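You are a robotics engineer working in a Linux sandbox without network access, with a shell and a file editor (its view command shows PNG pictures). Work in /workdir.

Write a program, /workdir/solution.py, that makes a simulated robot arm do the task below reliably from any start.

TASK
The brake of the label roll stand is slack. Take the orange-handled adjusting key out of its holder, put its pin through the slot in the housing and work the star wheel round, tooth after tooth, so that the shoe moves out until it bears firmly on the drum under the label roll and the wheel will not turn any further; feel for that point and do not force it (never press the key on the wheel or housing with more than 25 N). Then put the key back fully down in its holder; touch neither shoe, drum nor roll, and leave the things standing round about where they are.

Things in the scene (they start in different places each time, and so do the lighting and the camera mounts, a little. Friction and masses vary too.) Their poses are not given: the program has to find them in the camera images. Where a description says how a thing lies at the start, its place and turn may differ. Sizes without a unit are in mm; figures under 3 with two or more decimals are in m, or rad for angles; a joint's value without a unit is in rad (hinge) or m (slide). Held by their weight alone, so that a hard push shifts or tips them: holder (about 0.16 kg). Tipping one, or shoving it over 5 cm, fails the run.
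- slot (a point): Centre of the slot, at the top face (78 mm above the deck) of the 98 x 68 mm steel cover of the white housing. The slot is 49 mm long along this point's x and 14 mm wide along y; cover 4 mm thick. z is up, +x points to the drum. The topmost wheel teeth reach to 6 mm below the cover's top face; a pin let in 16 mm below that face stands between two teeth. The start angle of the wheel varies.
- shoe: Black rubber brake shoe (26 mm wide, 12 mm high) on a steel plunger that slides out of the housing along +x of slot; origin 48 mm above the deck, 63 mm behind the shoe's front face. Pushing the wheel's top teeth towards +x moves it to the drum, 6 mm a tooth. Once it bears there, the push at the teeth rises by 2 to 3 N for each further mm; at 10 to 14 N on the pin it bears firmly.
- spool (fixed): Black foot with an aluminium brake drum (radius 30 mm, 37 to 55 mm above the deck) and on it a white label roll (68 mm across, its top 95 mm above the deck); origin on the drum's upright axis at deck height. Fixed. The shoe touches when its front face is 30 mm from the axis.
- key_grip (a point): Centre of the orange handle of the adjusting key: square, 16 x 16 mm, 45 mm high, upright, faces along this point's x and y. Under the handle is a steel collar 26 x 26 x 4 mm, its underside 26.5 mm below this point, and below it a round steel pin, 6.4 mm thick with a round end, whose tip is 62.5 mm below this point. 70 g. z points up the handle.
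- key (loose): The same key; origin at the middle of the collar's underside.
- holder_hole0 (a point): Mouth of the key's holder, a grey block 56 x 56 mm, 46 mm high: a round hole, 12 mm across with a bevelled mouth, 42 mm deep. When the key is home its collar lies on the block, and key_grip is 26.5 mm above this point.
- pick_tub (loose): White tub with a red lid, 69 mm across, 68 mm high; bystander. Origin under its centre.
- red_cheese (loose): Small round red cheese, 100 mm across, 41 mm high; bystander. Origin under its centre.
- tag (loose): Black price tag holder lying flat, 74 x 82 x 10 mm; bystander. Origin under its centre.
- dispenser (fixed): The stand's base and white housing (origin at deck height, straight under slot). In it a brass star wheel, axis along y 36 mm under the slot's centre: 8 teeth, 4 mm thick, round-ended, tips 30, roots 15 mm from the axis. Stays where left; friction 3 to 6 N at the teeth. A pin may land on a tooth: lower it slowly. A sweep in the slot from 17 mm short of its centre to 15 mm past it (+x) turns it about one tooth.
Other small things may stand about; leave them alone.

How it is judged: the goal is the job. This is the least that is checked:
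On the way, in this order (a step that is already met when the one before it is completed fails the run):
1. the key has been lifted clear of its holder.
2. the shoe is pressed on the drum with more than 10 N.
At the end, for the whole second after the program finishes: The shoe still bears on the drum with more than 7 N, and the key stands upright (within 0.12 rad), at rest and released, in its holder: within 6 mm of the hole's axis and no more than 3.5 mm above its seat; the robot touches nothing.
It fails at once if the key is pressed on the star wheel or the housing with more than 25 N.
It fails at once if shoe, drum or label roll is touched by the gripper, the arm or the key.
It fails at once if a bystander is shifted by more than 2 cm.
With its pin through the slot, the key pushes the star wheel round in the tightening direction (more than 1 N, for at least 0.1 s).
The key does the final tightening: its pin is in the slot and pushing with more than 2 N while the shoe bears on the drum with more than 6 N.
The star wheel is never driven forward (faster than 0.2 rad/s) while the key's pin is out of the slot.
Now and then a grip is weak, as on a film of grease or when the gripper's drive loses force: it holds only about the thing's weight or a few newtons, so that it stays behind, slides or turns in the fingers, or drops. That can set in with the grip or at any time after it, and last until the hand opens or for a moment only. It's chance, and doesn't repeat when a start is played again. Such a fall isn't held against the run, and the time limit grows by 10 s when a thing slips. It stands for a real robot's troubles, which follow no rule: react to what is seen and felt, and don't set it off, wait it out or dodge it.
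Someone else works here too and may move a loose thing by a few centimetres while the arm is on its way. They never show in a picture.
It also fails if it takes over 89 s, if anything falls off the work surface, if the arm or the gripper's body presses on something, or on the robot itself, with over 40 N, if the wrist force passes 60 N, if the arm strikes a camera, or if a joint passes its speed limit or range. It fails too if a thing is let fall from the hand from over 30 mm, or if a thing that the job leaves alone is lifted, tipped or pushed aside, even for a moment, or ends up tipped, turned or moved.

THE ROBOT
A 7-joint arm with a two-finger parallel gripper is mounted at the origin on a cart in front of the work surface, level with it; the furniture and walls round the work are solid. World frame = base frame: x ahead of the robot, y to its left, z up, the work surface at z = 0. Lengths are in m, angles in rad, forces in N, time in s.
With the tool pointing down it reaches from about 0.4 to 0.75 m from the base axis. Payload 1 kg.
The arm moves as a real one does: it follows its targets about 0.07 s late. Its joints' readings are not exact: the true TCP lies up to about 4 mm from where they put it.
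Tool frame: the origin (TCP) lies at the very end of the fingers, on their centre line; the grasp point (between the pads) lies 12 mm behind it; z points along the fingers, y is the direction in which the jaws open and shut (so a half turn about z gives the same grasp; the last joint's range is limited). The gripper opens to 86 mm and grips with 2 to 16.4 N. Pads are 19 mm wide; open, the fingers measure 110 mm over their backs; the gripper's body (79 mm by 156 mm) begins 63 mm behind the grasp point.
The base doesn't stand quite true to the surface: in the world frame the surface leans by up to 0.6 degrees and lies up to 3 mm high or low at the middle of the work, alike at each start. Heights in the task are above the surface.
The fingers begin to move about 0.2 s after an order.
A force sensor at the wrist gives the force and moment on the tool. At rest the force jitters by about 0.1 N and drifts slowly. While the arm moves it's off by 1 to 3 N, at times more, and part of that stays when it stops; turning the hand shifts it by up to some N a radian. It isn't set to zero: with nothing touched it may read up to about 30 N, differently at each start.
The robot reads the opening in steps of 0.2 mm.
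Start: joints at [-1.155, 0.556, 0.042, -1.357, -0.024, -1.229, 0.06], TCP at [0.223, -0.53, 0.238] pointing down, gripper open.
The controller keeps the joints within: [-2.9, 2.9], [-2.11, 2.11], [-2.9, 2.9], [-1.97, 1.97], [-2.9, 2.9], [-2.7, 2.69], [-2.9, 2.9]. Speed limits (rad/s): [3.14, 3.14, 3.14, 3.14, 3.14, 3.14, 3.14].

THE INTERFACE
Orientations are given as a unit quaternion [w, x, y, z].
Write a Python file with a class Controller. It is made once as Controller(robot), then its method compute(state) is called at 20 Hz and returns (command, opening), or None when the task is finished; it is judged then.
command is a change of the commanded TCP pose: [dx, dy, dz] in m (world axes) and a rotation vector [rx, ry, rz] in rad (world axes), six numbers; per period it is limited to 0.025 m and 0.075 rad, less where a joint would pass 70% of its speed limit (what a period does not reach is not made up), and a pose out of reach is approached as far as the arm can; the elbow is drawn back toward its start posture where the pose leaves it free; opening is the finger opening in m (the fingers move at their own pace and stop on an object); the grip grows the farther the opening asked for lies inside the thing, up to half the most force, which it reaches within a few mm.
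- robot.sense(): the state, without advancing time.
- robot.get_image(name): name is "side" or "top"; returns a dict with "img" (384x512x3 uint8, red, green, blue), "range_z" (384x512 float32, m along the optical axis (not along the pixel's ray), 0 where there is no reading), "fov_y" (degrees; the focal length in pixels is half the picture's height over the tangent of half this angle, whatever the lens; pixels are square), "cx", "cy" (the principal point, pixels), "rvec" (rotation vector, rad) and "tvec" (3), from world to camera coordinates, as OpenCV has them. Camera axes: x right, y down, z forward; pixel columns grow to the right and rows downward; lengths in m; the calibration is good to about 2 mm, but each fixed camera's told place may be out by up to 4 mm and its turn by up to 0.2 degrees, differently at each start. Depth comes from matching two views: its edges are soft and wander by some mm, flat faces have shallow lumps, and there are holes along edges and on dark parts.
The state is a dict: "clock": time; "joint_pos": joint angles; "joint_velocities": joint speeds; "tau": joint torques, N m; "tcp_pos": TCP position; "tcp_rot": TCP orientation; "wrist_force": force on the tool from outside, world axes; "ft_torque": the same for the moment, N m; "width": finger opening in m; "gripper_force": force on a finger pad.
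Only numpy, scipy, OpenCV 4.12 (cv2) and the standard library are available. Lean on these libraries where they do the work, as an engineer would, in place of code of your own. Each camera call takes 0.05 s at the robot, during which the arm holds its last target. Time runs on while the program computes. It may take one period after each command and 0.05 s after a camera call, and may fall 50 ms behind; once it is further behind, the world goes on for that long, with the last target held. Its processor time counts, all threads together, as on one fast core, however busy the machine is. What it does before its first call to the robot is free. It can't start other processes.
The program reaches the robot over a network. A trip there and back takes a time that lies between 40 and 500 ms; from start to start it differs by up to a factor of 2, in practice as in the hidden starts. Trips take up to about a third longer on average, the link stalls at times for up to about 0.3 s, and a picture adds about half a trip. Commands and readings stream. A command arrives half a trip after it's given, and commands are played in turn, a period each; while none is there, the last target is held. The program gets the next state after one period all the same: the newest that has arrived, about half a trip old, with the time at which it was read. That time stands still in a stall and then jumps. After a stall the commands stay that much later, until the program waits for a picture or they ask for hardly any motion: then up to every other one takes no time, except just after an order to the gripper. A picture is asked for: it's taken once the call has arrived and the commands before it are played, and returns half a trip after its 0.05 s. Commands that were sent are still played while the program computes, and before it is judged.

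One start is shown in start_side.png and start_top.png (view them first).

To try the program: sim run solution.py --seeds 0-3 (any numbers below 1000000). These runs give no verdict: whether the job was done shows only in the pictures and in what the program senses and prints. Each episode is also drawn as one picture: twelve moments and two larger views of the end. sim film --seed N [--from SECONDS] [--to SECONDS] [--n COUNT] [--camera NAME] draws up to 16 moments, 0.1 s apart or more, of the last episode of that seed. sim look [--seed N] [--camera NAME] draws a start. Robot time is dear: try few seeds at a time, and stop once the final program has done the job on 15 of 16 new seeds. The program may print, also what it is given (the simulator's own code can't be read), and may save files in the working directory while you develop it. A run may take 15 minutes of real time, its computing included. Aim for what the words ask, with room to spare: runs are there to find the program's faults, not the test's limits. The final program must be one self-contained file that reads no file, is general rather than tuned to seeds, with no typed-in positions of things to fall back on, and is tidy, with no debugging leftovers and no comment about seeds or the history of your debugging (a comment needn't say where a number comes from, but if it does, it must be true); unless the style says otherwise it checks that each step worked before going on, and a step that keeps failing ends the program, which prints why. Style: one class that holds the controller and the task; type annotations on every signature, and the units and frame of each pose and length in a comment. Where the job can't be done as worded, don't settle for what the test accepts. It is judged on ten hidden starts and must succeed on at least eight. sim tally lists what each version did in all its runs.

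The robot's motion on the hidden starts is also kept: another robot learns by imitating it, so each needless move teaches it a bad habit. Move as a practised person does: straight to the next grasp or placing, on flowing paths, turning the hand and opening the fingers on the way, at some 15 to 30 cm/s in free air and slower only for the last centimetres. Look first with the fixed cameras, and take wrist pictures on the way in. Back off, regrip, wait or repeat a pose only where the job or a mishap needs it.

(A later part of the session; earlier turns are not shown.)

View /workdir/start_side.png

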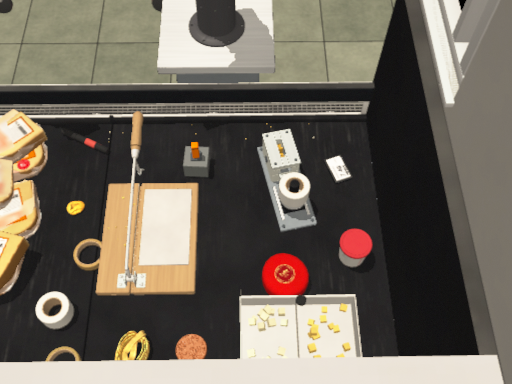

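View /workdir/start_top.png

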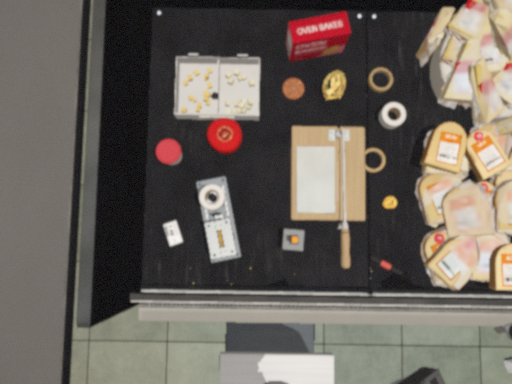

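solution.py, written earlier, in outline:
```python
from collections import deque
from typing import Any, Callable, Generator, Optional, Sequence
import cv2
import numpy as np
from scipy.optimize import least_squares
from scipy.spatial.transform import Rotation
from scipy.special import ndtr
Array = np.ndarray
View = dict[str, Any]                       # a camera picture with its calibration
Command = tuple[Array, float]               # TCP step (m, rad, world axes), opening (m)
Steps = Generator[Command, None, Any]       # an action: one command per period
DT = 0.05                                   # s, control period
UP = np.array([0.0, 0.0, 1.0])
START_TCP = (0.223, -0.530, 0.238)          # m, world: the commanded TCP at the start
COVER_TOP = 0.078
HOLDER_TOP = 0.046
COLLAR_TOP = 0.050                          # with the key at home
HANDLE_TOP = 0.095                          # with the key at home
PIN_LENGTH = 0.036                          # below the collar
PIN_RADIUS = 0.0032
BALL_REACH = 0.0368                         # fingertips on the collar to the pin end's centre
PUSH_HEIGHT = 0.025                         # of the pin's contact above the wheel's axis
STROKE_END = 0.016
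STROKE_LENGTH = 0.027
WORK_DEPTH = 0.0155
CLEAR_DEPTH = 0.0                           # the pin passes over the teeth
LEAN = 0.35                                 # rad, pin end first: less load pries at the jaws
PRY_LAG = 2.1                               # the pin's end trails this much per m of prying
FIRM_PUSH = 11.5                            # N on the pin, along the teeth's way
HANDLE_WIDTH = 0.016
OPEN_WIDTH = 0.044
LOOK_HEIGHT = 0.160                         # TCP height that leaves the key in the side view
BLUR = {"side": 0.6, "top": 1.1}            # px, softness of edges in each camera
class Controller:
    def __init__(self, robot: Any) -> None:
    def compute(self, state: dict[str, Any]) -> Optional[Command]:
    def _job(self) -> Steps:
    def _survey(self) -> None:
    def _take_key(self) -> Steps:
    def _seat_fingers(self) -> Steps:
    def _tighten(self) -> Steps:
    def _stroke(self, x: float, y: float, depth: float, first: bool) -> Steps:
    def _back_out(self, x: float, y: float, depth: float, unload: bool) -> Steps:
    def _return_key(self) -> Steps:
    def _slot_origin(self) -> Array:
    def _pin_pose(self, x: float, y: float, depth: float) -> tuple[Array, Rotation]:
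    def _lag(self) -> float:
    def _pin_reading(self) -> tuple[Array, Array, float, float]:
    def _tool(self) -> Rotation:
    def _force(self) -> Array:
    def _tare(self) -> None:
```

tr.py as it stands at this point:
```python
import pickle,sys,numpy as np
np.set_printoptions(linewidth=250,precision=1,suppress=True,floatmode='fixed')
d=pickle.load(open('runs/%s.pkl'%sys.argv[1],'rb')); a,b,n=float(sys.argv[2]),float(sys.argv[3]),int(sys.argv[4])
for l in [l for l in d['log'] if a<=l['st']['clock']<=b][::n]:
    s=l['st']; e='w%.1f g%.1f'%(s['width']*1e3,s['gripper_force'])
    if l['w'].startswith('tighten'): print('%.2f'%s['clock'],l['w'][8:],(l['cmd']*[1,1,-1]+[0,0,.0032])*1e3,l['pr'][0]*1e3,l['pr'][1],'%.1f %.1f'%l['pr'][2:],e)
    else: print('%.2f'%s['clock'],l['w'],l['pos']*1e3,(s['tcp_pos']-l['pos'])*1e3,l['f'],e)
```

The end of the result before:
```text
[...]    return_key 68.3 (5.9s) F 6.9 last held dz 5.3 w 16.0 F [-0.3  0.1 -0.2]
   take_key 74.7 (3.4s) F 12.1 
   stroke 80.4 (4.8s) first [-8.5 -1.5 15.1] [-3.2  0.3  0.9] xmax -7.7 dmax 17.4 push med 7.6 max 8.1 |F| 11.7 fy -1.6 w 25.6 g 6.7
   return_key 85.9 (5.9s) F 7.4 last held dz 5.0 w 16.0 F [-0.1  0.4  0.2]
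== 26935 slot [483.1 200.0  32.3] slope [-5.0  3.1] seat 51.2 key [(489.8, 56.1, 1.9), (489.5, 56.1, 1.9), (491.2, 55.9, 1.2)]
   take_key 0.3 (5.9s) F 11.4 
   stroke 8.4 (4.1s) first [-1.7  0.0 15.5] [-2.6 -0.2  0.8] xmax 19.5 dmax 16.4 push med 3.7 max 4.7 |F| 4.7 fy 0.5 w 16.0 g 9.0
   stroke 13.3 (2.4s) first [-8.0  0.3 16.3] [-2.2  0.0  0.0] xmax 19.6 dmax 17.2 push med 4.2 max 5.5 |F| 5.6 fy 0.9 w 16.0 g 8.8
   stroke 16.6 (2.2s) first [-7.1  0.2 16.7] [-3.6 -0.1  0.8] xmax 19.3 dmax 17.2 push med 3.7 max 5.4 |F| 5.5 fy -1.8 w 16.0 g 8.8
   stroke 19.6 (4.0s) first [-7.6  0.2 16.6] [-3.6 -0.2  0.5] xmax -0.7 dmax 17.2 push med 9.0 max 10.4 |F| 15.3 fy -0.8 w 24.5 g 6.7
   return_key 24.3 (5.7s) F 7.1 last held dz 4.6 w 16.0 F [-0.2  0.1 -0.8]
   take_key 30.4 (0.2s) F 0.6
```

```bash
cd /workdir; python tr.py 26935 19.6 25 3; echo;  python tr.py 7629 35.5 39 3; echo; python tr.py 30400 20.5 24.5 4; echo; python tr.py 30400 9 11.5 3;  cat > pv.py <<'E'
import pickle,sys,numpy as np,cv2
sys.path.insert(0,'.'); from solution import Controller as C
rows=[]
for id in sys.argv[1:]:
    d=pickle.load(open('runs/%s.pkl'%id,'rb'))
    for n,v,st,w,pos in d['pics'][2:8]:
        c=C._project(v,pos).astype(int).clip([28,25],[480,320]); a=cv2.resize(v['img'][c[1]-25:c[1]+55,c[0]-28:c[0]+28],None,fx=5,fy=5,interpolation=cv2.INTER_CUBIC)
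        u=(C._project(v,pos)-c+[28.5,25.5])*5; cv2.circle(a,tuple(u.astype(int)),2,(0,255,0),-1)
        cv2.putText(a,id+' '+w,(2,12),0,.45,(0,255,255)); rows.append(a)
while len(rows)%6: rows.append(rows[0]*0)
cv2.imwrite('v0.png',np.vstack([np.hstack(rows[i:i+6]) for i in range(0,len(rows),6)])[...,::-1])
E
python pv.py 30400 7629 2295 26935
```

View /workdir/v0.png

```text
19.65 stroke [-9.0 -0.1  2.9] [-0.7  0.3 -1.7] [ 0.3 -0.2  0.5] -0.4 0.5 w16.0 g8.8
19.80 stroke [-9.0 -0.1  5.7] [-8.4  0.8  0.3] [-0.4 -0.4 -0.2] 0.5 -0.0 w16.0 g8.8
19.95 stroke [-9.0 -0.1  8.7] [-7.6 -1.7  0.3] [-0.3  0.2  0.2] 0.2 0.2 w16.0 g8.8
20.10 stroke [-9.0 -0.1 10.6] [-7.6 -1.3  3.4] [-0.1 -0.3 -0.7] 0.2 -0.6 w16.0 g8.8
20.24 stroke [-6.6 -0.1 13.4] [-8.5 -0.7  7.2] [-0.6  0.1 -0.1] 0.6 0.1 w16.0 g8.8
20.40 stroke [-4.2 -0.1 14.7] [-8.4 -0.4 11.5] [-0.9  0.2 -0.3] 0.9 -0.0 w16.0 g8.8
20.55 stroke [-1.8 -0.1 15.2] [-8.3  0.1 15.4] [ 0.1 -0.3  0.1] -0.1 0.1 w16.0 g8.8
20.68 stroke [ 0.6 -0.1 14.9] [-7.6  0.2 16.6] [-3.6 -0.2  0.5] 3.3 1.5 w16.0 g8.9
20.85 stroke [ 3.0 -0.1 14.3] [-4.4  0.1 17.0] [-4.7 -0.3 -0.9] 4.8 -0.0 w16.0 g8.9
21.00 stroke [ 5.0 -0.1 13.8] [-2.7  0.2 16.5] [-7.4 -0.2  1.9] 7.1 2.7 w16.2 g8.9
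21.15 stroke [ 6.2 -0.1 13.2] [-2.3  0.6 16.6] [-8.8 -0.2  2.9] 8.5 3.7 w16.7 g9.6
21.30 stroke [ 7.3 -0.1 13.0] [-2.8  1.2 16.3] [-9.0 -0.7  2.8] 8.6 3.8 w17.7 g8.8
21.45 stroke [ 8.3 -0.1 12.8] [-2.7  1.2 16.2] [-9.4 -0.5  3.1] 9.0 4.1 w17.8 g8.8
21.60 stroke [ 9.2 -0.1 12.7] [-2.9  1.4 16.0] [-9.7 -0.2  3.1] 9.2 4.2 w18.4 g8.6
21.74 stroke [10.1 -0.1 12.7] [-3.2  1.5 16.0] [-9.2 -0.4  3.1] 8.8 4.3 w19.0 g8.6
21.90 stroke [11.1 -0.1 12.7] [-3.2  1.6 16.0] [-9.3 -0.2  2.9] 8.8 4.1 w19.3 g9.2
22.05 stroke [12.1 -0.1 12.7] [-3.6  1.7 16.1] [-9.3 -0.2  2.9] 8.8 4.1 w19.9 g9.0
22.20 stroke [13.0 -0.1 12.6] [-3.9  1.8 16.2] [-9.7 -0.1  2.9] 9.2 4.4 w20.4 g8.9
22.35 stroke [13.8 -0.1 12.6] [-4.3  1.8 16.2] [-9.8  0.1  3.4] 9.1 5.0 w21.0 g9.0
22.50 stroke [14.5 -0.1 12.2] [-4.3  1.8 16.0] [-10.4  -0.0   4.2] 9.6 5.9 w21.3 g9.6
22.65 stroke [15.2 -0.1 11.1] [-4.4  1.7 15.8] [-10.8  -0.3   4.9] 9.8 6.7 w21.7 g10.0
22.79 stroke [16.0 -0.1 10.6] [-5.0  1.8 15.5] [-9.7  0.0  3.0] 8.9 4.8 w22.3 g9.1
22.95 stroke [17.1 -0.1 12.0] [-4.1  2.0 15.1] [-8.9 -0.5  0.6] 8.7 2.0 w22.1 g9.4
23.09 stroke [18.1 -0.1 12.2] [-4.5  1.8 15.0] [-10.4  -0.2   4.3] 9.5 6.0 w22.6 g11.1
23.24 stroke [18.7 -0.1 11.0] [-4.5  1.6 15.1] [-12.1   0.7   9.0] 10.4 11.0 w23.0 g12.9
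23.39 stroke [19.3 -0.1  9.8] [-4.9  1.6 14.7] [-12.1  -0.2   8.1] 10.3 10.3 w23.7 g11.9
23.54 stroke [19.9 -0.1  9.0] [-5.3  1.7 14.4] [-10.5  -0.4   3.0] 9.7 5.1 w23.9 g9.7
23.70 back_out [17.3 -0.1  9.0] [-4.9  2.0 14.0] [-9.2 -0.6 -0.7] 9.2 1.1 w23.9 g8.9
23.85 back_out [10.1 -0.1  8.1] [-5.1  2.0 13.8] [-9.8 -0.0  1.1] 9.4 3.0 w24.3 g9.1
24.00 back_out [ 3.1 -0.1  6.6] [-5.0  1.8 13.7] [-5.3  0.3 -0.7] 5.3 0.3 w23.9 g7.3
24.13 back_out [-3.3 -0.1  3.6] [-4.0  0.7 10.7] [-1.6  0.5 -0.5] 1.6 -0.3 w22.8 g6.7
24.29 return_key/glide [468.0 190.3 120.3] [ 6.6  3.9 -8.6] [-1.5 -0.6 -0.0] w17.8 g7.4
24.44 return_key/glide [468.0 190.3 133.2] [  3.5   1.5 -15.1] [-0.3 -0.6  0.4] w16.0 g8.1
24.60 return_key/glide [469.0 184.1 142.7] [ -3.7   5.6 -18.2] [-0.7 -0.4 -0.1] w16.0 g8.1
24.73 return_key/glide [472.0 165.2 149.0] [ -4.3  24.6 -11.2] [0.4 0.1 0.4] w16.0 g8.1
24.90 return_key/glide [476.4 138.0 151.1] [-7.6 40.2 -4.1] [ 0.4  0.4 -0.0] w16.0 g8.1

35.54 stroke [-11.0  -0.0   9.8] [-11.1  -0.1   7.4] [-0.5 -0.1  0.2] 0.4 0.4 w16.0 g8.2
35.67 stroke [-11.0  -0.0  11.1] [-11.4  -0.0   8.7] [-0.9  0.0  0.3] 0.7 0.6 w16.0 g8.2
35.83 stroke [-8.6  0.0 12.5] [-11.3   0.1  10.1] [-0.8  0.4  0.1] 0.7 0.5 w16.0 g8.2
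35.99 stroke [-6.2  0.0 13.8] [-11.1   0.2  12.0] [-1.0  0.0  0.6] 0.7 1.0 w16.0 g8.2
36.13 stroke [-3.8  0.0 14.8] [-10.7   0.8  14.3] [-1.2  0.1  0.1] 1.1 0.6 w16.0 g8.2
36.27 stroke [-1.4 -0.0 14.6] [-10.1   0.6  16.0] [-4.1  0.5  0.3] 3.7 1.8 w16.0 g8.2
36.43 stroke [ 1.0 -0.0 14.1] [-8.9  0.6 16.4] [-5.8 -0.6  0.4] 5.3 2.3 w16.9 g8.6
36.58 stroke [ 3.1  0.0 13.8] [-8.4  1.2 16.3] [-6.6 -0.5  0.3] 6.2 2.4 w18.0 g9.0
36.73 stroke [ 5.0 -0.0 13.6] [-8.4  1.5 16.3] [-6.9 -0.2  0.3] 6.4 2.5 w18.8 g9.2
36.88 stroke [ 6.8 -0.0 13.4] [-8.6  1.6 16.2] [-7.7 -0.3  0.2] 7.2 2.7 w19.7 g9.5
37.03 stroke [ 8.5 -0.0 13.2] [-8.6  1.6 16.0] [-8.3 -0.3  2.1] 7.1 4.7 w20.4 g9.9
37.18 stroke [10.1  0.0 12.9] [-8.7  1.5 15.8] [-8.9  0.3  3.2] 7.4 6.0 w21.0 g10.4
37.33 stroke [11.6 -0.0 11.8] [-8.9  1.4 15.5] [-9.7  0.5  4.5] 7.6 7.5 w21.7 g10.7
37.49 stroke [13.1  0.0 10.8] [-8.9  1.4 15.1] [-9.4  0.0  3.1] 7.8 6.1 w22.3 g10.6
37.64 stroke [14.5  0.0 11.2] [-9.6  1.6 14.5] [-8.4 -0.5  0.3] 7.7 3.3 w23.2 g10.0
37.78 stroke [15.7 -0.0 12.0] [-9.5  1.6 14.3] [-9.1 -0.3  1.4] 8.0 4.6 w23.6 g10.2
37.94 back_out [15.5  0.0 11.4] [-9.9  1.3 14.4] [-11.5   1.0   7.3] 8.0 11.0 w24.3 g11.3
38.09 back_out [ 8.7  0.0 10.6] [-11.5   1.0  13.7] [-9.9  0.2  5.5] 6.7 9.2 w26.5 g10.6
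38.23 back_out [1.8 0.0 9.3] [-11.7   0.8  13.6] [-7.5 -0.2  5.4] 4.5 8.0 w26.7 g10.1
38.38 back_out [-4.8 -0.0  6.9] [-11.7   2.0  12.8] [-1.6 -0.9 -0.2] 1.5 0.5 w25.8 g6.6
38.53 back_out [-9.6  0.0  1.9] [-9.6  2.4  9.9] [-1.1  0.2 -0.7] 1.3 -0.2 w21.2 g6.9
38.69 return_key/glide [490.0 147.0 124.3] [  3.6   1.6 -10.9] [-1.2 -0.4 -0.3] w17.7 g7.5
38.83 return_key/glide [489.8 145.7 137.5] [  3.0   0.2 -17.6] [ 1.5 -0.1  0.4] w16.0 g8.1
38.92 return_key/glide [488.1 133.8 145.4] [ -0.6  12.0 -22.5] [-1.0  0.0 -1.2] w16.0 g8.1
38.92 return_key/glide [484.5 109.4 149.6] [  3.0  36.5 -26.7] [-1.0  0.0 -1.2] w16.0 g8.1

20.52 stroke [-9.0  0.0  8.8] [-8.1  1.6  0.1] [ 0.7 -0.4  0.6] -0.8 0.3 w16.0 g12.8
20.68 stroke [-7.4  0.0 12.7] [-8.2  0.9  3.7] [ 0.2 -0.1 -0.2] -0.2 -0.2 w16.0 g12.8
20.91 stroke [-4.2  0.0 14.8] [-7.9  0.3  8.6] [-0.2  0.0 -0.1] 0.2 -0.0 w16.0 g12.8
21.10 stroke [-1.0  0.0 15.3] [-6.3 -1.0 13.6] [-0.2  0.2  0.3] 0.1 0.4 w16.0 g12.9
21.31 stroke [ 2.2  0.0 15.0] [-5.8 -3.2 16.6] [-3.0  0.2  0.1] 2.9 0.8 w16.0 g12.9
21.52 stroke [ 5.4  0.0 14.3] [-2.8 -2.7 17.0] [-5.1 -0.4 -0.8] 5.2 -0.2 w16.0 g12.5
21.71 stroke [ 8.4  0.0 13.9] [ 1.9 -0.2 15.2] [-6.4 -0.3  0.8] 6.5 0.3 w16.0 g10.7
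21.91 stroke [ 9.8  0.0 13.2] [ 3.4  0.3 14.7] [-9.3 -0.5  5.1] 9.9 3.8 w16.4 g11.0
22.12 stroke [10.6  0.0 12.6] [ 3.5  0.7 14.2] [-10.3  -0.1   5.5] 11.0 4.0 w17.3 g11.0
22.15 stroke [11.0  0.0 12.5] [ 3.2  0.7 14.2] [-10.3   0.1   5.0] 10.9 3.7 w17.5 g11.0
22.50 stroke [11.8  0.0 12.4] [ 3.5  0.8 13.8] [-10.2   0.3   5.2] 10.9 3.7 w17.7 g10.9
22.73 stroke [12.6  0.0 12.4] [ 3.4  0.7 13.6] [-10.5   0.1   4.9] 11.1 3.5 w18.0 g10.8
22.93 stroke [13.4  0.0 12.3] [ 3.2  0.8 13.6] [-10.4   0.3   5.4] 11.1 4.0 w18.4 g10.5
23.11 stroke [14.2  0.0 12.3] [ 2.7  0.8 13.5] [-10.5  -0.1   5.4] 11.0 4.3 w19.0 g10.4
23.30 stroke [15.0  0.0 12.3] [ 2.7  0.8 13.3] [-10.8   0.2   5.6] 11.3 4.5 w19.3 g10.5
23.52 back_out [12.6  0.0 11.7] [ 2.4  0.9 13.2] [-10.8   0.3   5.5] 11.3 4.5 w19.9 g10.3
23.71 back_out [4.3 0.0 6.7] [ 2.2  0.8 13.1] [-10.8  -0.3   5.3] 11.2 4.4 w20.2 g10.0
23.92 return_key/glide [436.9 222.7 121.5] [  8.7  -0.1 -15.8] [-6.0 -0.8  0.0] w20.1 g7.8
24.06 return_key/glide [437.1 221.5 138.2] [  6.9   3.3 -29.4] [-1.6  0.1 -1.3] w19.0 g7.3
24.32 return_key/glide [440.2 202.6 148.2] [ -2.7  18.8 -25.7] [-0.8 -0.4  0.3] w16.0 g8.1
24.49 return_key/glide [446.8 162.3 151.3] [-12.1  58.0 -23.8] [-1.3 -0.7 -1.7] w16.0 g8.1

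9.03 stroke [-11.0  -0.0  -6.0] [-10.9  -3.4 -24.1] [-0.0 -0.0  0.3] -0.1 0.3 w16.0 g14.3
9.18 stroke [-11.0  -0.0  -6.0] [-11.3   2.6 -13.0] [ 0.5  0.2 -0.4] -0.2 -0.6 w16.0 g14.3
9.32 stroke [-11.0  -0.0  -5.1] [-9.8  2.9 -8.2] [ 0.4  0.4 -0.2] -0.3 -0.4 w16.0 g14.3
9.45 stroke [-11.0  -0.0  -4.2] [-9.8  2.4 -8.1] [ 0.2 -0.0  0.1] -0.2 -0.0 w16.0 g14.3
9.62 stroke [-11.0  -0.0  -2.8] [-10.6   1.4  -6.2] [0.5 0.1 0.1] -0.5 -0.1 w16.0 g14.3
9.75 stroke [-11.0  -0.0  -1.5] [-10.7   0.5  -5.2] [ 0.0 -0.4  0.0] -0.0 0.0 w16.0 g14.3
9.93 stroke [-11.0  -0.0  -0.2] [-10.9   0.5  -3.5] [0.1 0.1 0.2] -0.1 0.1 w16.0 g14.3
10.06 stroke [-11.0  -0.0   1.2] [-11.0   0.6  -2.2] [0.0 0.5 0.1] -0.1 0.1 w16.0 g14.3
10.22 stroke [-11.0  -0.0   2.6] [-11.1   0.6  -0.8] [-0.2 -0.0 -0.1] 0.2 -0.0 w16.0 g14.3
10.38 stroke [-11.0  -0.0   3.9] [-10.8   0.3   0.7] [ 0.1 -0.1  0.0] -0.1 -0.0 w16.0 g14.3
10.53 stroke [-11.0  -0.0   5.2] [-10.8   0.3   2.1] [-0.1  0.1 -0.1] 0.2 -0.0 w16.0 g14.3
10.68 stroke [-11.0  -0.0   6.6] [-10.8   0.3   3.5] [ 0.1 -0.0  0.2] -0.2 0.1 w16.0 g14.3
10.82 stroke [-11.0  -0.0   7.9] [-10.8   0.3   4.8] [-0.1 -0.2 -0.0] 0.1 0.0 w16.0 g14.3
10.96 stroke [-11.0  -0.0   9.3] [-10.9   0.4   6.1] [ 0.1  0.3 -0.5] 0.1 -0.5 w16.0 g14.3
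11.12 stroke [-11.0  -0.0  10.6] [-10.9   0.4   7.5] [-0.4 -0.3 -0.5] 0.5 -0.3 w16.0 g14.3
11.27 stroke [-9.4 -0.0 12.0] [-10.9   0.5   8.8] [-1.3  0.0  1.2] 0.7 1.6 w16.0 g14.4
11.41 stroke [-7.0 -0.0 11.8] [-10.7   0.5   9.1] [-4.1 -0.5  7.2] 0.9 8.3 w16.0 g14.8
```

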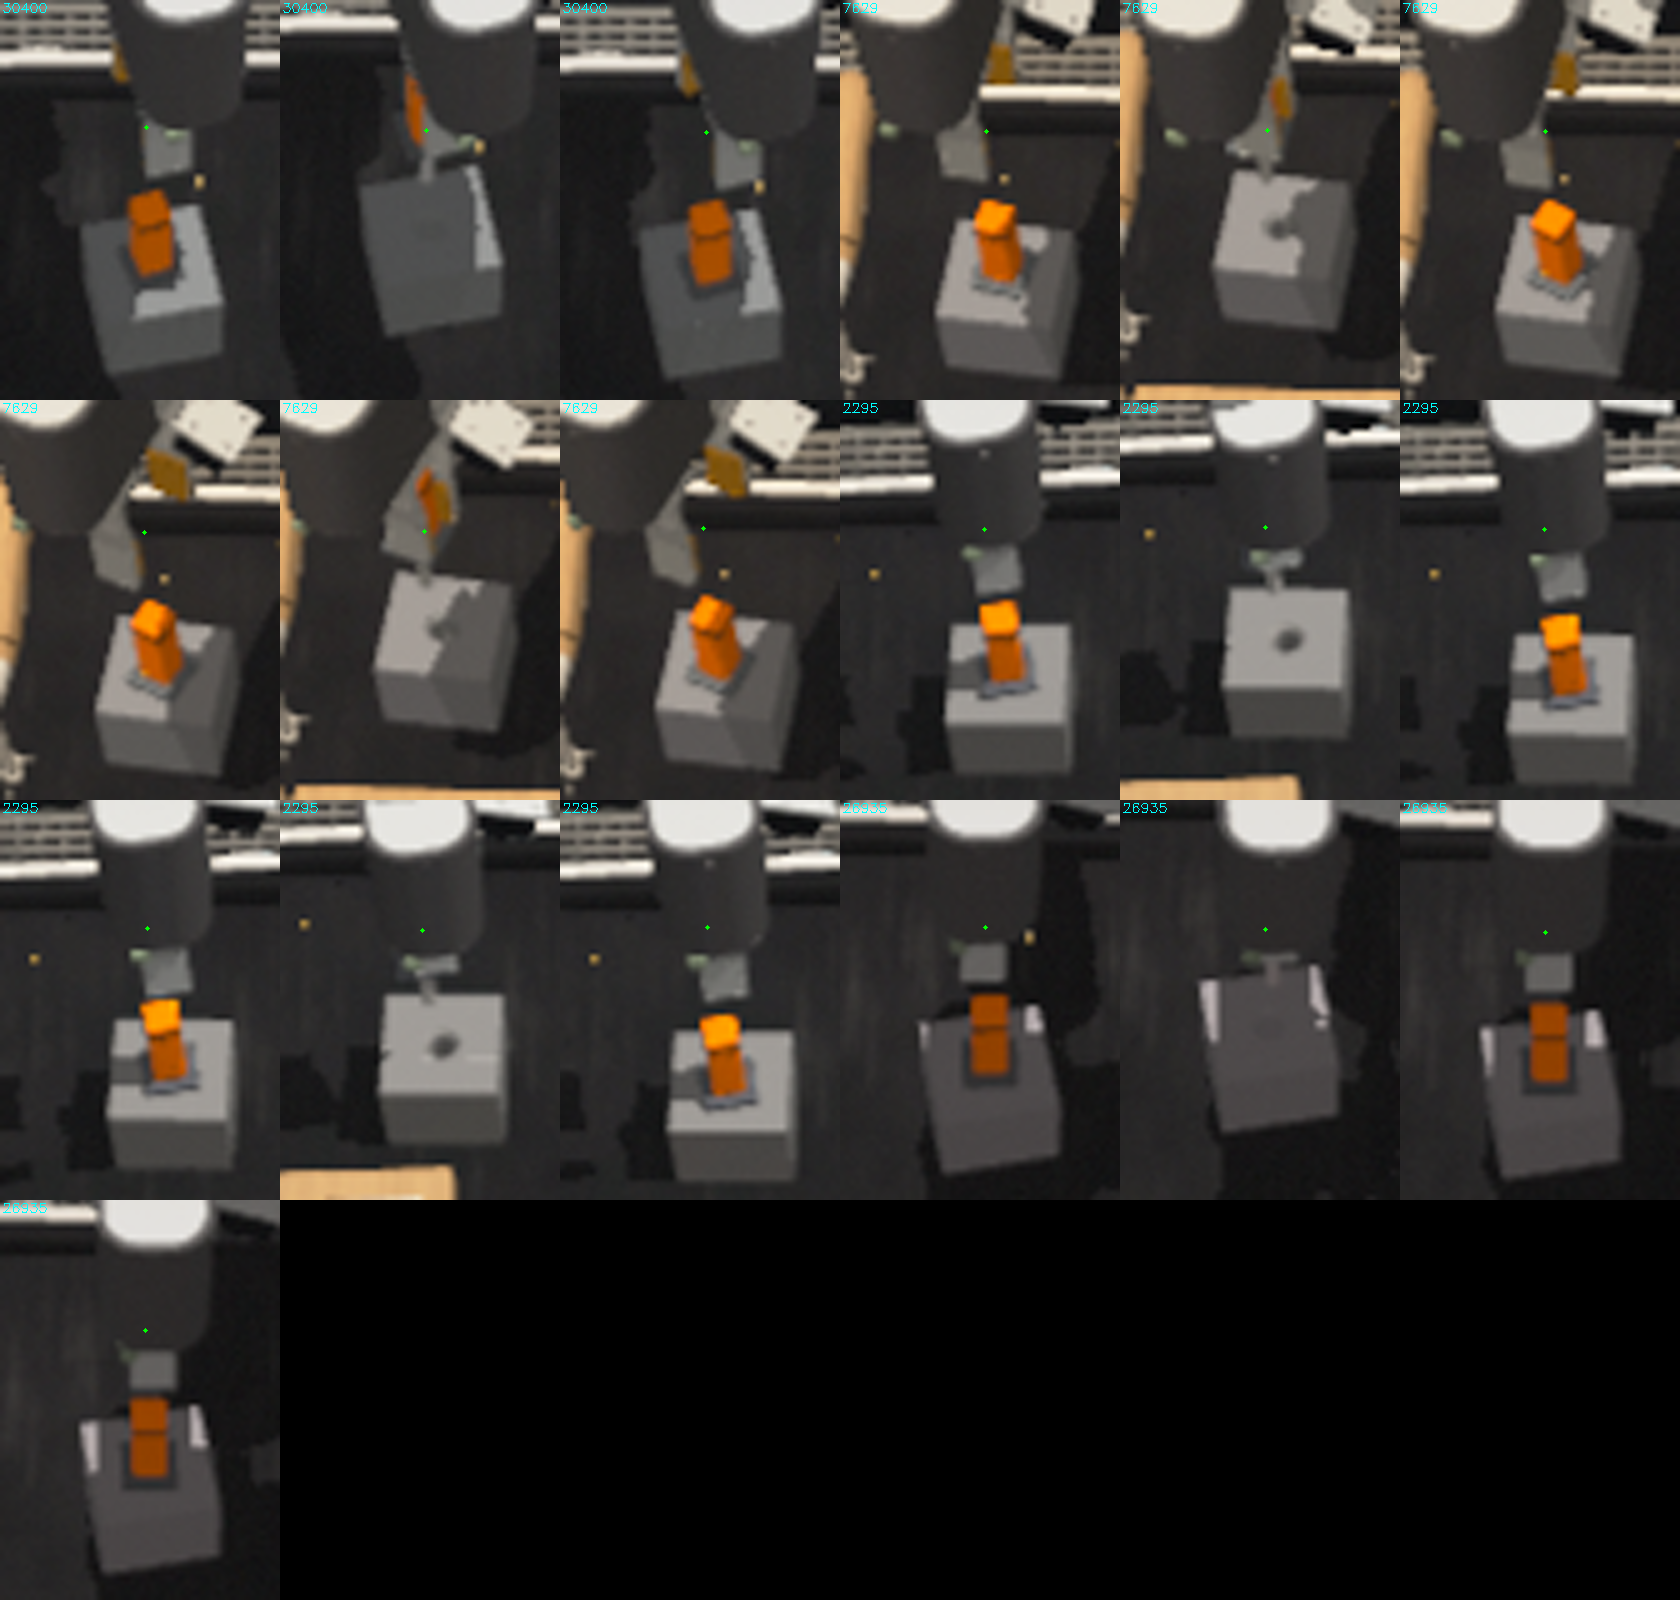

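```bash
cd /workdir; cat > t3.py <<'E'
import pickle,numpy as np
from scipy.spatial.transform import Rotation as Ro
from scipy.optimize import least_squares
np.set_printoptions(linewidth=250,precision=2,suppress=True)
for id in '30400 7629 2295 26935'.split():
    d=pickle.load(open('runs/%s.pkl'%id,'rb'))
    for w in ('take_key/seat','tighten/stroke'):
        q=np.array([l['st']['joint_pos'] for l in d['log'] if l['w'].startswith(w)])
        print(id,w,np.hypot(*d['slot'][:2]).round(3),q.min(0),q.max(0))
    v=np.array([abs(l['st']['joint_velocities']) for l in d['log']]); i=v.max(1).argmax(); print(v[i],d['log'][i]['w'],d['log'][i]['st']['clock'])
E
python t3.py; python tr.py 7629 23 28 3;  python tr.py 2295 2.5 6.5 3
```

```text
30400 take_key/seat 0.498 [ 0.16  0.44 -0.05 -1.89 -0.01 -0.89  1.38] [ 0.21  0.64  0.01 -1.81  0.05 -0.61  1.46]
30400 tighten/stroke 0.498 [ 1.03  0.57 -0.59 -1.95  0.06 -0.46  2.24] [ 1.13  0.7  -0.51 -1.89  0.23 -0.38  2.4 ]
[1.83 0.25 1.11 0.12 0.01 0.68 1.74] tighten/glide 8.6417
7629 take_key/seat 0.533 [-0.12  0.45 -0.43 -1.89  0.04 -0.93  1.36] [ 0.12  0.72 -0.06 -1.7   0.32 -0.61  1.56]
7629 tighten/stroke 0.533 [ 0.31  0.43 -0.22 -1.96  0.38 -0.46  0.67] [ 0.42  0.57 -0.08 -1.87  0.6  -0.39  0.87]
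[0.66 0.01 0.32 0.07 0.72 0.41 1.25] tighten/glide 7.8583
2295 take_key/seat 0.518 [-0.04  0.44 -0.35 -1.89 -0.   -0.94  1.16] [ 0.21  0.71  0.01 -1.67  0.25 -0.61  1.35]
2295 tighten/stroke 0.518 [ 0.79  0.49 -0.59 -1.96  0.32 -0.43  1.18] [ 0.91  0.67 -0.41 -1.86  0.71 -0.33  1.5 ]
[1.42 0.06 0.97 0.07 0.72 0.59 0.08] tighten/glide 8.2333
26935 take_key/seat 0.523 [ 0.15  0.48 -0.03 -1.82 -0.01 -0.92  1.67] [ 0.19  0.67  0.02 -1.74  0.03 -0.66  1.71]
26935 tighten/stroke 0.523 [ 0.55  0.44 -0.39 -1.96  0.4  -0.46  0.75] [ 0.67  0.61 -0.23 -1.86  0.72 -0.37  1.04]
[1.05 0.03 0.8  0.18 1.13 0.67 1.48] tighten/glide 8.1
23.00 return_key/glide [489.7 145.7 137.3] [  3.1   0.6 -17.5] [-0.2  0.3  0.6] w16.0 g8.2
23.16 return_key/glide [488.0 134.1 145.2] [ -0.8  11.4 -16.7] [-0.7 -0.1 -0.8] w16.0 g8.2
23.32 return_key/glide [484.4 109.9 149.4] [ 4.8 32.6 -6.9] [-0.3  0.6  0.7] w16.0 g8.2
23.47 return_key/glide [479.3  75.9 150.1] [ 6.6 50.4 -1.7] [0.5 0.8 0.5] w16.0 g8.2
23.61 return_key/glide [474.0  40.3 150.1] [ 7.7 56.2  1.5] [-0.5  0.2  0.0] w16.0 g8.2
23.76 return_key/glide [468.7   4.8 150.1] [ 9.1 55.9  4.7] [-0.0 -0.0  0.3] w16.0 g8.2
23.92 return_key/glide [463.4 -30.7 150.1] [ 8.9 54.8  4.4] [-0.8 -0.7  0.3] w16.0 g8.2
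24.05 return_key/glide [458.3 -64.7 149.2] [ 9.6 57.7  4.9] [-0.6  1.1  0.1] w16.0 g8.2
24.21 return_key/glide [454.7 -88.7 144.2] [ 8.1 44.3  9.3] [-0.6 -0.2  1.0] w16.0 g8.2
24.37 return_key/glide [453.0 -99.8 135.4] [ 5.0 21.4 15.6] [ 0.1  0.0 -0.6] w16.0 g8.2
24.52 return_key/glide [ 452.8 -101.1  130.1] [ 0.9  1.1 15.4] [-0.7 -0.5 -0.6] w16.0 g8.2
24.88 return_key/glide [ 452.8 -101.1  124.7] [1.5 0.1 7.2] [-0.1  0.3 -0.1] w16.0 g8.2
25.02 return_key/glide [ 452.8 -101.1  109.3] [ 1.1  0.2 20.5] [ 0.1  0.2 -0.0] w16.0 g8.2
25.18 return_key/glide [ 452.8 -101.1   97.6] [ 1.3 -0.0 21.7] [0.1 0.6 0.1] w16.0 g8.2
25.34 return_key/feel [ 452.8 -101.1   95.2] [-0.8 -0.5  6.0] [-0.7  0.4 -1.2] w16.0 g8.2
25.49 return_key/feel [ 452.8 -101.1   92.5] [-0.3 -0.0  3.1] [-0.4  0.5 -0.6] w16.0 g8.2
25.64 return_key/feel [ 452.8 -101.1   89.8] [0.3 0.6 3.6] [-0.3  0.3 -0.6] w16.0 g8.2
25.78 return_key/feel [ 452.8 -101.1   87.1] [0.4 0.3 4.3] [-0.3  0.6 -0.4] w16.0 g8.2
25.94 return_key/feel [ 452.8 -101.1   84.4] [0.6 0.3 4.8] [-0.2  0.6 -0.2] w16.0 g8.2
26.09 return_key [ 452.8 -101.1   87.2] [0.8 0.1 0.0] [-0.5  0.6  4.3] w16.0 g8.2
26.23 return_key/wait [ 452.8 -101.1   87.2] [ 0.9 -0.2 -0.7] [-2.2  2.1 13.2] w16.0 g8.2
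26.38 return_key/wait [ 452.8 -101.1   87.2] [-0.6 -0.1 -2.4] [-0.8  0.8 -1.1] w16.0 g8.2
26.53 return_key/wait [ 452.8 -101.1   87.2] [-0.1 -0.3 -1.7] [-0.7 -0.1  0.3] w24.7 g0.0
26.69 return_key/glide [ 452.8 -101.1   92.6] [ 0.2 -0.0 -5.8] [-0.5  0.3  0.9] w42.9 g0.0
26.80 return_key/glide [ 452.8 -101.1  108.9] [  0.2   0.0 -21.3] [-0.7  0.1  0.6] w43.8 g0.0
26.99 return_key/glide [ 452.8 -101.1  130.9] [ -2.6   0.4 -34.6] [-0.7  0.9  1.7] w44.0 g0.0
27.13 return_key/glide [ 452.8 -101.1  150.4] [ -3.8   2.0 -46.9] [-1.2  0.3 -0.6] w44.0 g0.0
27.29 return_key/glide [ 452.8 -101.1  159.1] [ -0.8   0.7 -29.8] [-0.9  0.5  0.5] w44.0 g0.0
27.84 take_key/glide [ 453.0 -101.2  160.0] [-0.4  0.3  1.0] [-0.2  0.6  0.8] w44.0 g0.0
27.98 take_key/glide [ 453.2 -101.5  160.0] [-0.1  1.2  0.9] [-0.5  0.8  0.6] w44.0 g0.0
2.50 take_key/glide [ 427.1 -118.1  172.5] [-29.4 -59.5  13.7] [0.1 0.3 1.0] w44.0 g0.0
2.66 take_key/glide [444.0 -84.0 167.1] [-28.2 -56.0  13.2] [-0.7  0.1  0.4] w44.0 g0.0
2.80 take_key/glide [456.2 -59.5 163.2] [-26.9 -45.4   9.7] [-1.0 -0.5 -0.7] w44.0 g0.0
2.96 take_key/glide [462.9 -46.0 161.0] [-16.9 -26.3   6.7] [-0.2 -0.5  1.0] w44.0 g0.0
3.11 take_key/glide [466.1 -39.6 160.0] [-10.0 -12.7   4.5] [0.0 0.0 1.0] w44.0 g0.0
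3.53 take_key/seat_fingers/glide [466.1 -39.6 154.9] [-0.2 -0.3  5.7] [ 0.9 -0.2  0.2] w44.0 g0.0
3.68 take_key/seat_fingers/glide [466.1 -39.6 139.7] [ 0.5 -0.5 19.3] [-0.0 -1.5  0.4] w44.0 g0.0
3.83 take_key/seat_fingers/glide [466.1 -39.6 118.4] [ 5.9  1.3 33.9] [0.9 0.0 1.4] w44.0 g0.0
3.98 take_key/seat_fingers/glide [466.1 -39.6  97.1] [ 3.0  1.0 34.5] [ 1.0  0.4 -0.2] w44.0 g0.0
4.12 take_key/seat_fingers/glide [466.1 -39.6  78.6] [ 3.0  1.4 32.3] [-0.6 -0.5  0.3] w44.0 g0.0
4.28 take_key/seat_fingers/glide [466.1 -39.6  70.0] [ 3.0  1.4 18.5] [1.0 0.4 0.1] w44.0 g0.0
4.42 take_key/seat_fingers/feel [466.1 -39.6  67.8] [1.8 1.2 6.7] [-0.3 -0.4 -0.4] w44.0 g0.0
4.58 take_key/seat_fingers/feel [466.1 -39.6  64.5] [0.9 0.5 5.3] [-0.0  0.3  0.5] w44.0 g0.0
4.73 take_key/seat_fingers/feel [466.1 -39.6  61.2] [1.0 0.4 6.1] [ 0.7 -0.2  0.5] w36.6 g0.0
4.73 take_key/seat_fingers/feel [466.1 -39.6  59.0] [1.0 0.4 8.3] [0.1 0.0 0.0] w36.6 g0.0
5.03 take_key/seat_fingers/feel [466.1 -39.6  57.4] [0.2 0.1 5.0] [-1.5  0.2  0.0] w18.0 g0.4
5.18 take_key/seat_fingers/feel [466.1 -39.6  55.8] [0.6 0.3 3.4] [-0.3 -0.2 -1.0] w18.0 g0.0
5.32 take_key/seat_fingers/feel [466.1 -39.6  54.1] [0.6 0.2 4.2] [-0.2  0.1 -0.7] w18.0 g0.0
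5.47 take_key/seat_fingers/feel [466.1 -39.6  52.5] [0.6 0.2 4.2] [-0.5 -0.1 -0.4] w18.0 g0.0
5.62 take_key/seat_fingers/feel [466.1 -39.6  50.8] [0.7 0.2 4.3] [-0.6  0.0 -0.1] w18.0 g0.0
5.78 take_key/seat_fingers/feel [466.1 -39.6  49.2] [0.1 0.2 3.9] [-0.5  0.1  0.1] w18.0 g0.0
5.92 take_key/seat_fingers/feel [466.1 -39.6  47.5] [0.3 0.2 4.1] [-0.9 -0.2 -0.0] w18.0 g0.0
6.08 take_key/seat_fingers/wait [466.1 -39.6  48.8] [0.3 0.1 1.9] [-1.2  0.7  5.6] w18.0 g2.9
6.23 take_key/seat_fingers/wait [466.1 -39.6  48.8] [0.3 0.1 1.7] [-2.6  1.8 14.8] w18.0 g7.6
6.38 take_key/seat_fingers/wait [466.1 -39.6  48.8] [0.4 0.1 1.7] [-2.7  1.9 16.4] w18.0 g8.4
```

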